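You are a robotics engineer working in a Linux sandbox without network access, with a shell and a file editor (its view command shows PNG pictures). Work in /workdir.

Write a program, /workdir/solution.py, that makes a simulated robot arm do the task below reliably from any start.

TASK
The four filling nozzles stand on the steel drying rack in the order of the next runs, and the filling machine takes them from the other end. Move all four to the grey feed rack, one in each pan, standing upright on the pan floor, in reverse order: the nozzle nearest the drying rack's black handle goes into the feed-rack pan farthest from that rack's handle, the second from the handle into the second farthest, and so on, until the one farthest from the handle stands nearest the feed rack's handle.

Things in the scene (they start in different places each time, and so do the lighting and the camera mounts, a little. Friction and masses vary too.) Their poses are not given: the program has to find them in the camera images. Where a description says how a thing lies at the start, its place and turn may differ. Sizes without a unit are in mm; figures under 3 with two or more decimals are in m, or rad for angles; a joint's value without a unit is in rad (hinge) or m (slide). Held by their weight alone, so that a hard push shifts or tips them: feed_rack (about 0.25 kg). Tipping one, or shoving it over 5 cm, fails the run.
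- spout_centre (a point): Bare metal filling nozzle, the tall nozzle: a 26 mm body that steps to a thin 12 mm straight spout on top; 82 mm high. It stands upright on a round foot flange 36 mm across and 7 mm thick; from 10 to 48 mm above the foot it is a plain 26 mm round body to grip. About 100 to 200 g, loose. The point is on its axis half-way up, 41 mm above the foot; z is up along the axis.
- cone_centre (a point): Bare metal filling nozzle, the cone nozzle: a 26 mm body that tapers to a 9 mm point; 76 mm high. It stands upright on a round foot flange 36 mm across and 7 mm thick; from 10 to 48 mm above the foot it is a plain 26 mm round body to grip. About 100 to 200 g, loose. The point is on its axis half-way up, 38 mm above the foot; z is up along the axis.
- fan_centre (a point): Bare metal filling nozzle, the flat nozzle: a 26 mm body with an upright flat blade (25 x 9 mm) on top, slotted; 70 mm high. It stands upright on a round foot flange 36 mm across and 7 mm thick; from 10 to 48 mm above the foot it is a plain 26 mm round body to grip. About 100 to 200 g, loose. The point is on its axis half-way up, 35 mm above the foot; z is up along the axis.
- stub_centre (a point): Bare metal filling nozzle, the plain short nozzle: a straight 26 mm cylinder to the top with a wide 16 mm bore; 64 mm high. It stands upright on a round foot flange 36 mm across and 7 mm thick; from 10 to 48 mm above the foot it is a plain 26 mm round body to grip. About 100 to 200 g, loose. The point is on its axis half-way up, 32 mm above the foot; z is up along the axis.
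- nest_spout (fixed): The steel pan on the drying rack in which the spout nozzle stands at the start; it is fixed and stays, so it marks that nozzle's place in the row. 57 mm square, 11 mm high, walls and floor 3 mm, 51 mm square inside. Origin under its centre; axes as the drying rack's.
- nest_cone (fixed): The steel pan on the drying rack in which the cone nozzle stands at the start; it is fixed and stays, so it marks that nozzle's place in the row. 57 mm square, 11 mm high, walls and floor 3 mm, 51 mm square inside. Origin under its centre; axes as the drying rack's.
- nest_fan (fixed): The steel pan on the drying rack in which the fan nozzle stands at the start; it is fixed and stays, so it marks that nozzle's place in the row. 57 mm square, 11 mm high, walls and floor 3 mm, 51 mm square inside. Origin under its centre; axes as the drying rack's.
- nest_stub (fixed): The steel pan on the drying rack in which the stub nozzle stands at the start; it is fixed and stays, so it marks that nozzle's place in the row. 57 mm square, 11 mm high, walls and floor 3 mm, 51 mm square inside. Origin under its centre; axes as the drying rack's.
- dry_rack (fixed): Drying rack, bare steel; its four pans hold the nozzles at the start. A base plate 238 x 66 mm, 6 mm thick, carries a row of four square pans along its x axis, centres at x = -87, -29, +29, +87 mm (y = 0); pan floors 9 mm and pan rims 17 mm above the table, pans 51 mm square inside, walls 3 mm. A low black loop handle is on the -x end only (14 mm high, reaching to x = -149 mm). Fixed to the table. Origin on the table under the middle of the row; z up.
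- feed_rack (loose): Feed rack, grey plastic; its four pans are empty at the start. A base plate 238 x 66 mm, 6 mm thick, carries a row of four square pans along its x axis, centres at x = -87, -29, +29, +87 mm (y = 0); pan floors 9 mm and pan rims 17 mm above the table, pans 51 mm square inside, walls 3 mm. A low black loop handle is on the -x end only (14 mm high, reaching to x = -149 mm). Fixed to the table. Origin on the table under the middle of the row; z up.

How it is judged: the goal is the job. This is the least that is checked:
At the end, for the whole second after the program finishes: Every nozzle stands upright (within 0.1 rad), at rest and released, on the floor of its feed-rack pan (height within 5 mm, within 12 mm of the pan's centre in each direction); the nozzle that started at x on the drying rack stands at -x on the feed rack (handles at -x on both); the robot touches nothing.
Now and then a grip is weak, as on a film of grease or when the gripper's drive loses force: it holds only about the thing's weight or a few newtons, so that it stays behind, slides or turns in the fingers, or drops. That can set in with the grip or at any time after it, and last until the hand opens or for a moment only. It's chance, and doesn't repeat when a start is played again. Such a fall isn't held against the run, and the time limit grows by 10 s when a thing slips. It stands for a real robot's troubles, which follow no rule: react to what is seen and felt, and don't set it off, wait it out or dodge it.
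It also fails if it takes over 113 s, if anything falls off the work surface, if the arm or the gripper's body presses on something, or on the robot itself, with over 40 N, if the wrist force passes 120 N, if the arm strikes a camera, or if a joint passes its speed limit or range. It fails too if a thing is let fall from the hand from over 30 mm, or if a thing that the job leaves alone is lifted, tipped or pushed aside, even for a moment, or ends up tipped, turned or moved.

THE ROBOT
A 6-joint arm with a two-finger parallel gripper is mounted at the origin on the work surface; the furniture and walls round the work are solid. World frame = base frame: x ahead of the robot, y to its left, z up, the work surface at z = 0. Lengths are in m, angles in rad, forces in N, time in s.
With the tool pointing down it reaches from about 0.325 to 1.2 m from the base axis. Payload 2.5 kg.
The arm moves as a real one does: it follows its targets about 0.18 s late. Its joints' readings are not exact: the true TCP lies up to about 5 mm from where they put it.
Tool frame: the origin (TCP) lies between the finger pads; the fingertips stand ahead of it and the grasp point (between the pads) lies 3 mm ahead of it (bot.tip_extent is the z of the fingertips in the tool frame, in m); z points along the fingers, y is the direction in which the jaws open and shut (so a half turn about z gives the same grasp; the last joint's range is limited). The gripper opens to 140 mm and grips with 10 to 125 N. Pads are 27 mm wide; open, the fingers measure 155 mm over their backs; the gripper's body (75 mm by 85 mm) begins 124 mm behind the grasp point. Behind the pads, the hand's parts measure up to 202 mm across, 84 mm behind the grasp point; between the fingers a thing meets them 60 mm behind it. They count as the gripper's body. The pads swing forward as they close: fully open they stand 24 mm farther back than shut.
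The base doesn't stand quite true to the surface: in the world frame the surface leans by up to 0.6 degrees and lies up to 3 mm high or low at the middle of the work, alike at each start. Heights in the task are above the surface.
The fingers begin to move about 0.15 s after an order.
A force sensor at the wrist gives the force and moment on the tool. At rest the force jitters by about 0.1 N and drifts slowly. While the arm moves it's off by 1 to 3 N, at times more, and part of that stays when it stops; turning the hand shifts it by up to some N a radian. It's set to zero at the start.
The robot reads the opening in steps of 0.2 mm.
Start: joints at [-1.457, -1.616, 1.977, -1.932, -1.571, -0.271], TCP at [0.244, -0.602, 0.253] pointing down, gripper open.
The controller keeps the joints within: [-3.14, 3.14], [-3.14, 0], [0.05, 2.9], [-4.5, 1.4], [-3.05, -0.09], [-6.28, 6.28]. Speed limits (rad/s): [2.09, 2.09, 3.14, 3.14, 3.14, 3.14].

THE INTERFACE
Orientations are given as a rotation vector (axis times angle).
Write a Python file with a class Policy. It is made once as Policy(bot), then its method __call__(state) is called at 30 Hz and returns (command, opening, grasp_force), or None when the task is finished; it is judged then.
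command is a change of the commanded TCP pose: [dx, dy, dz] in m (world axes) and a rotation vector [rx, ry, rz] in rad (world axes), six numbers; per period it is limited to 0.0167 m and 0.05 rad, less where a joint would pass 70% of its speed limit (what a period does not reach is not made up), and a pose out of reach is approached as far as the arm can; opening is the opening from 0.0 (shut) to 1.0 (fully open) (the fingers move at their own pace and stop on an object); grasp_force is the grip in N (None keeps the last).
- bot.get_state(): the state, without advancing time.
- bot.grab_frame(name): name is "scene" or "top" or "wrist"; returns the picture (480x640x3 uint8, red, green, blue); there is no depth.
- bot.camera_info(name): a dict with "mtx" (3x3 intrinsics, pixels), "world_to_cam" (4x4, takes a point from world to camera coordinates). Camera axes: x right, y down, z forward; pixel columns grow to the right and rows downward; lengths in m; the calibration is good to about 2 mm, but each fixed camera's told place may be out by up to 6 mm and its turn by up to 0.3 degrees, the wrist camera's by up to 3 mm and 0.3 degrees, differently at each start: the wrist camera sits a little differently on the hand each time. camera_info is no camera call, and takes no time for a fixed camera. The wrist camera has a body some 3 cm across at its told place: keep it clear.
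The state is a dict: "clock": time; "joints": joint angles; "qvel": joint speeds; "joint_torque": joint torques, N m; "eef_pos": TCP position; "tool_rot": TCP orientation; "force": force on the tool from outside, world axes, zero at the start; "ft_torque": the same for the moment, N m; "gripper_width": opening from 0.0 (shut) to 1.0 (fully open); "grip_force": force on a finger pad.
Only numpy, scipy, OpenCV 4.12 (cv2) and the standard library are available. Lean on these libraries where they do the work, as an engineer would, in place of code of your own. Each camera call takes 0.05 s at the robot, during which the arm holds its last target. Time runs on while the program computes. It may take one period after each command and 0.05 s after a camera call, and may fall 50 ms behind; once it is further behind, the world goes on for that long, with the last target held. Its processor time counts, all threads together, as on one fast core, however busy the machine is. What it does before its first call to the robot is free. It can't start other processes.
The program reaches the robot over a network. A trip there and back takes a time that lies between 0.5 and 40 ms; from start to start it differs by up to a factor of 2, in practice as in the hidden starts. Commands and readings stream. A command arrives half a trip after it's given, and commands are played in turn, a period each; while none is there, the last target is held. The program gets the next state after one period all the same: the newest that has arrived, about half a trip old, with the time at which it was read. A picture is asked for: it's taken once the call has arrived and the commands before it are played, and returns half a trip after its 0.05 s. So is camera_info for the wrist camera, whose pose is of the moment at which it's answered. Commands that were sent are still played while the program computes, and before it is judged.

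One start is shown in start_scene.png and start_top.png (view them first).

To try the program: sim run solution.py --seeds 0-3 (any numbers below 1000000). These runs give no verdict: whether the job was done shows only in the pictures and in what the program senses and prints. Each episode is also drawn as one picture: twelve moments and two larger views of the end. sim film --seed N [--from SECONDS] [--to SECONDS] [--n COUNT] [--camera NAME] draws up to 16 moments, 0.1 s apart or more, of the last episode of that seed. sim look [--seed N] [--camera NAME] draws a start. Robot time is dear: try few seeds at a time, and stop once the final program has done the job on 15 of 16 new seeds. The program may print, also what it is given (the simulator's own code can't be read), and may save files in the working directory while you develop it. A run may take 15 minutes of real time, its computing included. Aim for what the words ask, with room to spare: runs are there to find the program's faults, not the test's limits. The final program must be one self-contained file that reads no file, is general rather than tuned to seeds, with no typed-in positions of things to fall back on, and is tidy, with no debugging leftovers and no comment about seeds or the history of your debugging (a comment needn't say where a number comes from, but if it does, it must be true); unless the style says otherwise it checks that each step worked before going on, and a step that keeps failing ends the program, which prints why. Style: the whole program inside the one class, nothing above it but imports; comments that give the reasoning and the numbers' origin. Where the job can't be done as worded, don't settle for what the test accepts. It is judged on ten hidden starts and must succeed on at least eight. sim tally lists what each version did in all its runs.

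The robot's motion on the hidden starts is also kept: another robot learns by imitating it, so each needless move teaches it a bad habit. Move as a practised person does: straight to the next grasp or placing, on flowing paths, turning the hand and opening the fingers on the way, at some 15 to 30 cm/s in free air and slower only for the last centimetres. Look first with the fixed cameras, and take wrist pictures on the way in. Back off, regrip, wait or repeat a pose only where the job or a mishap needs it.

View /workdir/start_scene.png

View /workdir/start_top.png

```bash
cd /workdir; ls -la; sim --help; sim run --help; sim look --help; sim film --help; nproc; python3 -V
```

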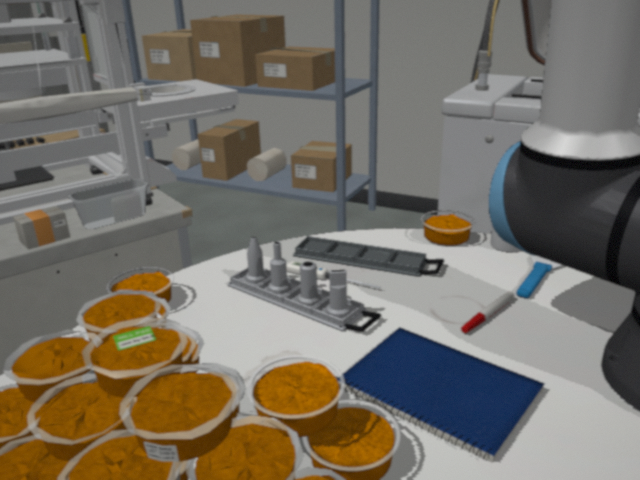

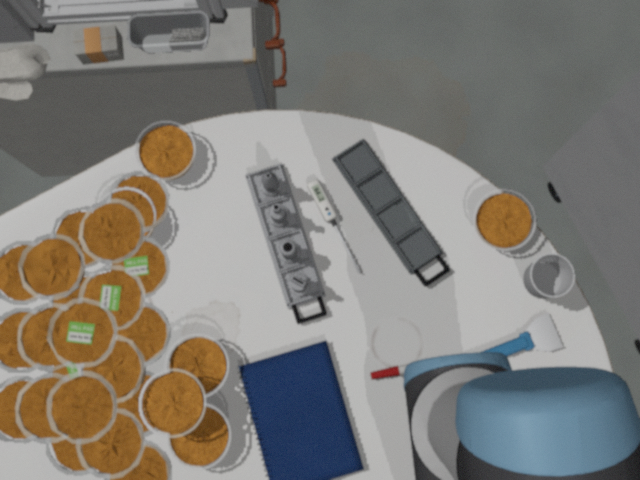

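```text
total 856
drwxr-xr-x  3 agent agent   4096 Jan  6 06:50 .
drwxr-xr-x 23 root  root    4096 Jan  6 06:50 ..
drwxr-xr-x  2 agent agent   4096 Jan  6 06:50 pics
-rw-r--r--  1 agent agent 418462 Jan  1  1970 start_scene.png
-rw-r--r--  1 agent agent 440931 Jan  1  1970 start_top.png
usage: sim [-h] {run,look,film,tally} ...

positional arguments:
  {run,look,film,tally}

options:
  -h, --help            show this help message and exit
usage: sim run [-h] [--seeds SEEDS] [--film] program

positional arguments:
  program

options:
  -h, --help     show this help message and exit
  --seeds SEEDS
  --film
usage: sim look [-h] [--seed SEED] [--camera CAMERA]

options:
  -h, --help       show this help message and exit
  --seed SEED
  --camera CAMERA
usage: sim film [-h] [--seed SEED] [--from START] [--to STOP] [--n N]
                [--camera CAMERA]

options:
  -h, --help       show this help message and exit
  --seed SEED
  --from START
  --to STOP
  --n N
  --camera CAMERA
4
Python 3.13.15
```

```bash
cd /workdir; for s in 0 1 2 3 4 5; do sim look --seed $s --camera top; done; sim look --seed 0 --camera wrist; sim look --seed 1; ls pics; sim tally
```

```text
picture: /workdir/pics/look_1.png
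picture: /workdir/pics/look_2.png
picture: /workdir/pics/look_3.png
picture: /workdir/pics/look_4.png
picture: /workdir/pics/look_5.png
picture: /workdir/pics/look_6.png
picture: /workdir/pics/look_7.png
picture: /workdir/pics/look_8.png
look_1.png
look_2.png
look_3.png
look_4.png
look_5.png
look_6.png
look_7.png
look_8.png
no runs yet
```

```bash
cd /workdir; python3 -c "
import cv2,numpy as np
I=[cv2.imread(f'pics/look_{i}.png') for i in range(1,9)]
print([i.shape for i in I])
cv2.imwrite('m.png',np.vstack([np.hstack(I[0:3]),np.hstack(I[3:6])]))
"
```

View /workdir/m.png

View /workdir/pics/look_7.png

```text
[(480, 640, 3), (480, 640, 3), (480, 640, 3), (480, 640, 3), (480, 640, 3), (480, 640, 3), (480, 640, 3), (480, 640, 3)]
```

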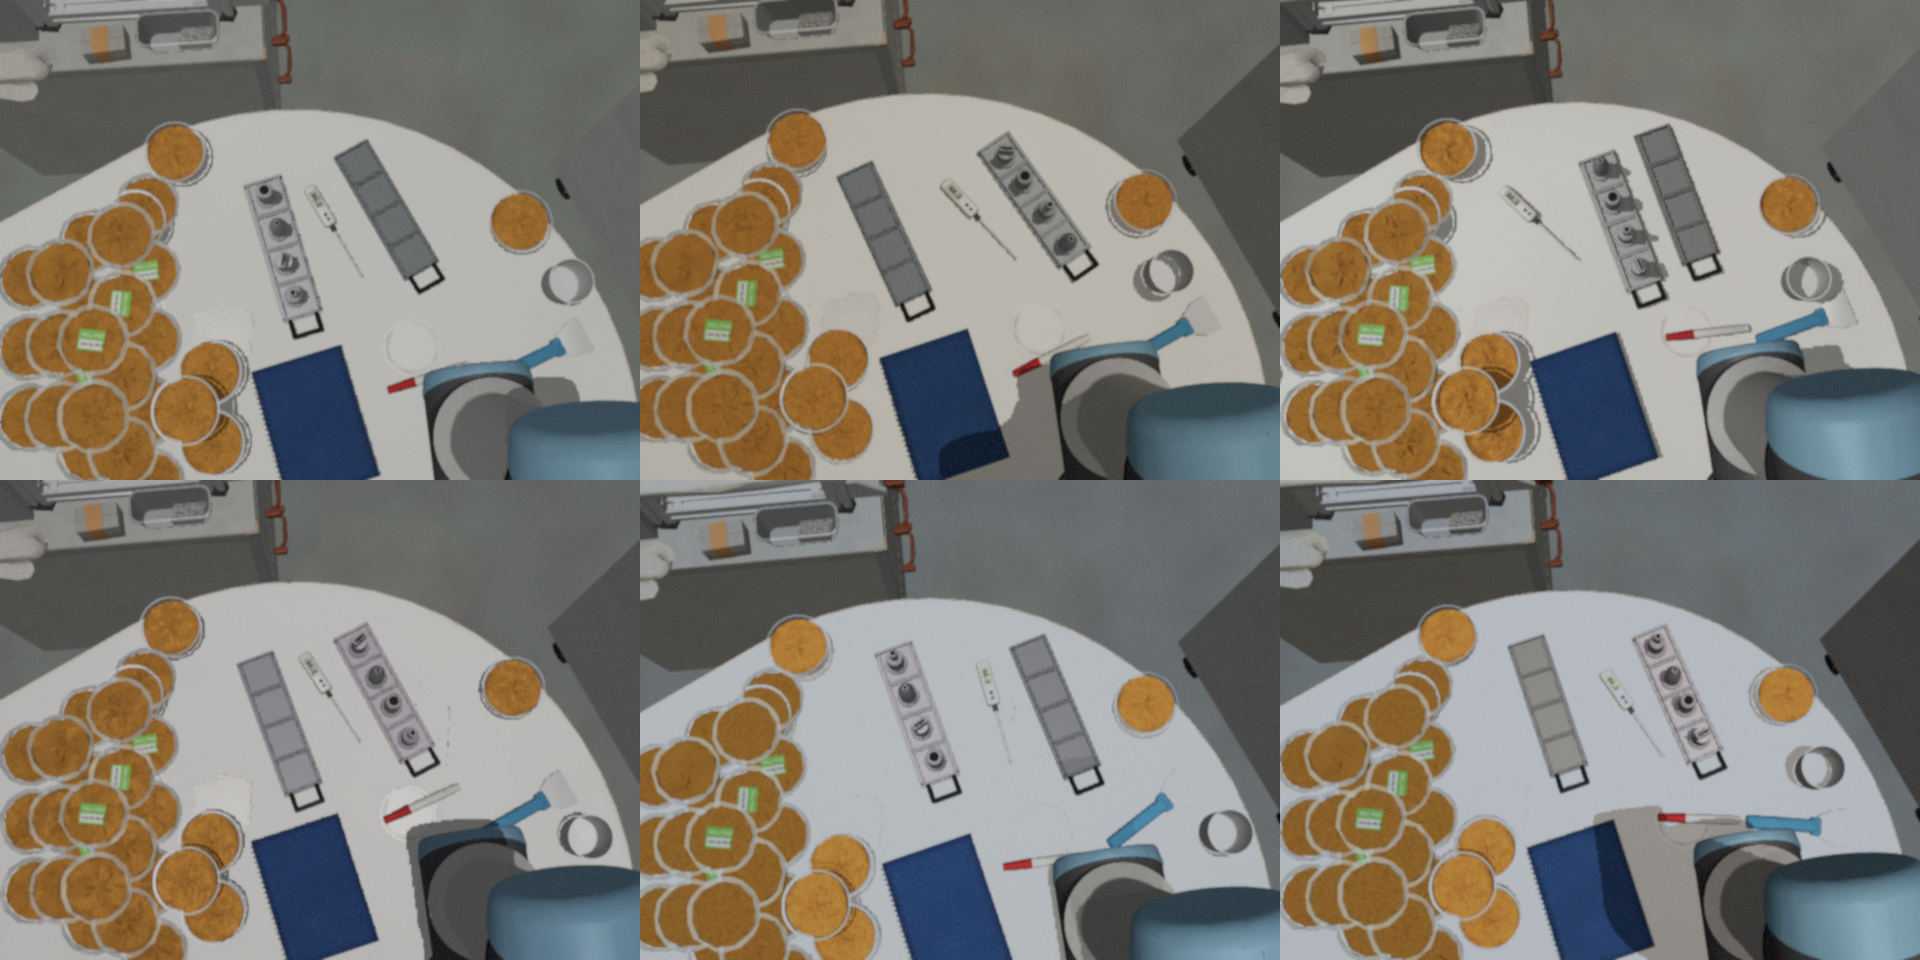

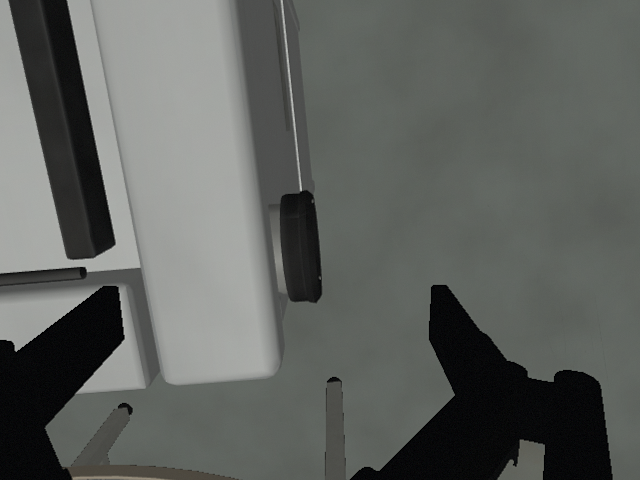

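```bash
cd /workdir; mkdir -p d; cat > probe.py <<'E'
import numpy as np, cv2, pickle, time
class Policy:
    def __init__(s,bot):
        s.b=bot
        np.set_printoptions(precision=4,suppress=True)
        st=bot.get_state(); print(st, bot.tip_extent, [a for a in dir(bot) if a[0]!='_'])
        D={'st':st}
        for n in ('top','scene','wrist'):
            D[n]=(bot.grab_frame(n),bot.camera_info(n)); print(n,D[n][1], np.linalg.inv(D[n][1]['world_to_cam']))
        pickle.dump(D,open(f'/workdir/d/p{time.time():.2f}.pkl','wb'))
    def __call__(s,st):
        print(st['clock']); return None
E
sim run probe.py --seeds 0-1; ls d
```

```text
seed 0: ran (1.56 s)
  peaks (forces smoothed over 0.04 s; joint_speed as a share of its limit): {'wrist_N': 0.04, 'joint_speed': 0.0}
  printed:
    {'clock': 0.0, 'joints': array([-1.457 , -1.6163,  1.9774, -1.9319, -1.5708, -0.271 ]), 'qvel': array([ 0.001 , -0.0008, -0.0023, -0.0002, -0.0023,  0.0001]), 'joint_torque': array([  0.2753, -39.6162, -44.817 ,  -4.2926,   0.0323,   0.0039]), 'eef_pos': array([ 0.244 , -0.6025,  0.2532]), 'tool_rot': array([ 2.6052, -1.7557, -0.    ]), 'force': array([0., 0., 0.]), 'ft_torque': array([-0.    , -0.0004,  0.0002]), 'grip_force': 0.0, 'gripper_width': 1.0005} 0.022 ['IKError', 'camera_info', 'get_state', 'grab_frame', 'tip_extent']
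    top {'mtx': array([[834.7753,   0.    , 327.4926],
           [  0.    , 834.7753, 214.3057],
           [  0.    ,   0.    ,   1.    ]]), 'world_to_cam': array([[ 0.0026, -1.    ,  0.0003,  0.2331],
           [-0.9862, -0.0026, -0.1657,  0.5015],
           [ 0.1657,  0.0001, -0.9862,  1.2921],
           [ 0.    ,  0.    ,  0.    ,  1.    ]])} [[ 0.0026 -0.9862  0.1657  0.2799]
     [-1.     -0.0026  0.0001  0.2342]
     [ 0.0003 -0.1657 -0.9862  1.3572]
     [ 0.      0.      0.      1.    ]]
    scene {'mtx': array([[580.6646,   0.    , 328.1331],
           [  0.    , 580.6646, 248.4724],
           [  0.    ,   0.    ,   1.    ]]), 'world_to_cam': array([[-0.5673, -0.8232, -0.0219,  0.4313],
           [-0.3631,  0.2739, -0.8906,  0.1645],
           [ 0.7391, -0.4973, -0.4542,  0.7275],
           [ 0.    ,  0.    ,  0.    ,  1.    ]])} [[-0.5673 -0.3631  0.7391 -0.2333]
     [-0.8232  0.2739 -0.4973  0.6718]
     [-0.0219 -0.8906 -0.4542  0.4864]
     [ 0.      0.      0.      1.    ]]
    wrist {'mtx': array([[469.7874,   0.    , 326.2868],
           [  0.    , 469.7874, 239.2342],
           [  0.    ,   0.    ,   1.    ]]), 'world_to_cam': array([[-0.9268, -0.3755, -0.0007, -0.025 ],
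           [-0.3636,  0.897 ,  0.2514,  0.5964],
           [-0.0938,  0.2332, -0.9679,  0.6248],
           [ 0.    ,  0.    ,  0.    ,  1.    ]])} [[-0.9268 -0.3636 -0.0938  0.2522]
     [-0.3755  0.897   0.2332 -0.6901]
     [-0.0007  0.2514 -0.9679  0.4548]
     [ 0.      0.      0.      1.    ]]
    0.25
seed 1: ran (1.52 s)
  peaks (forces smoothed over 0.04 s; joint_speed as a share of its limit): {'wrist_N': 0.04, 'joint_speed': 0.0}
  printed:
    {'clock': 0.0, 'joints': array([-1.457 , -1.6163,  1.9774, -1.9319, -1.5708, -0.271 ]), 'qvel': array([-0.0004,  0.0002, -0.002 ,  0.0006,  0.0015,  0.0019]), 'joint_torque': array([  0.2774, -39.6291, -44.8121,  -4.2911,   0.0431,   0.0092]), 'eef_pos': array([ 0.244 , -0.6025,  0.2532]), 'tool_rot': array([ 2.6052, -1.7557,  0.    ]), 'force': array([0., 0., 0.]), 'ft_torque': array([0.0047, 0.0031, 0.0018]), 'grip_force': 0.0, 'gripper_width': 1.0005} 0.022 ['IKError', 'camera_info', 'get_state', 'grab_frame', 'tip_extent']
    top {'mtx': array([[834.7753,   0.    , 327.4926],
           [  0.    , 834.7753, 214.3057],
           [  0.    ,   0.    ,   1.    ]]), 'world_to_cam': array([[-0.0191, -0.9998,  0.002 ,  0.2261],
           [-0.9898,  0.0186, -0.1415,  0.464 ],
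           [ 0.1415, -0.0047, -0.9899,  1.3006],
           [ 0.    ,  0.    ,  0.    ,  1.    ]])} [[-0.0191 -0.9898  0.1415  0.2796]
     [-0.9998  0.0186 -0.0047  0.2235]
     [ 0.002  -0.1415 -0.9899  1.3527]
     [ 0.      0.      0.      1.    ]]
    scene {'mtx': array([[580.6646,   0.    , 328.1331],
           [  0.    , 580.6646, 248.4724],
           [  0.    ,   0.    ,   1.    ]]), 'world_to_cam': array([[-0.534 , -0.8455, -0.0019,  0.4685],
           [-0.3836,  0.2443, -0.8906,  0.1835],
           [ 0.7534, -0.4748, -0.4548,  0.7137],
           [ 0.    ,  0.    ,  0.    ,  1.    ]])} [[-0.534  -0.3836  0.7534 -0.2171]
     [-0.8455  0.2443 -0.4748  0.6902]
     [-0.0019 -0.8906 -0.4548  0.489 ]
     [ 0.      0.      0.      1.    ]]
    wrist {'mtx': array([[469.7874,   0.    , 326.2868],
           [  0.    , 469.7874, 239.2342],
           [  0.    ,   0.    ,   1.    ]]), 'world_to_cam': array([[-0.9268, -0.3755, -0.0007, -0.025 ],
           [-0.3636,  0.897 ,  0.2514,  0.5964],
           [-0.0938,  0.2332, -0.9679,  0.6248],
           [ 0.    ,  0.    ,  0.    ,  1.    ]])} [[-0.9268 -0.3636 -0.0938  0.2522]
     [-0.3755  0.897   0.2332 -0.6901]
     [-0.0007  0.2514 -0.9679  0.4548]
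     [ 0.      0.      0.      1.    ]]
    0.2083
2 run
p1799218324.79.pkl
p1799218325.10.pkl
```

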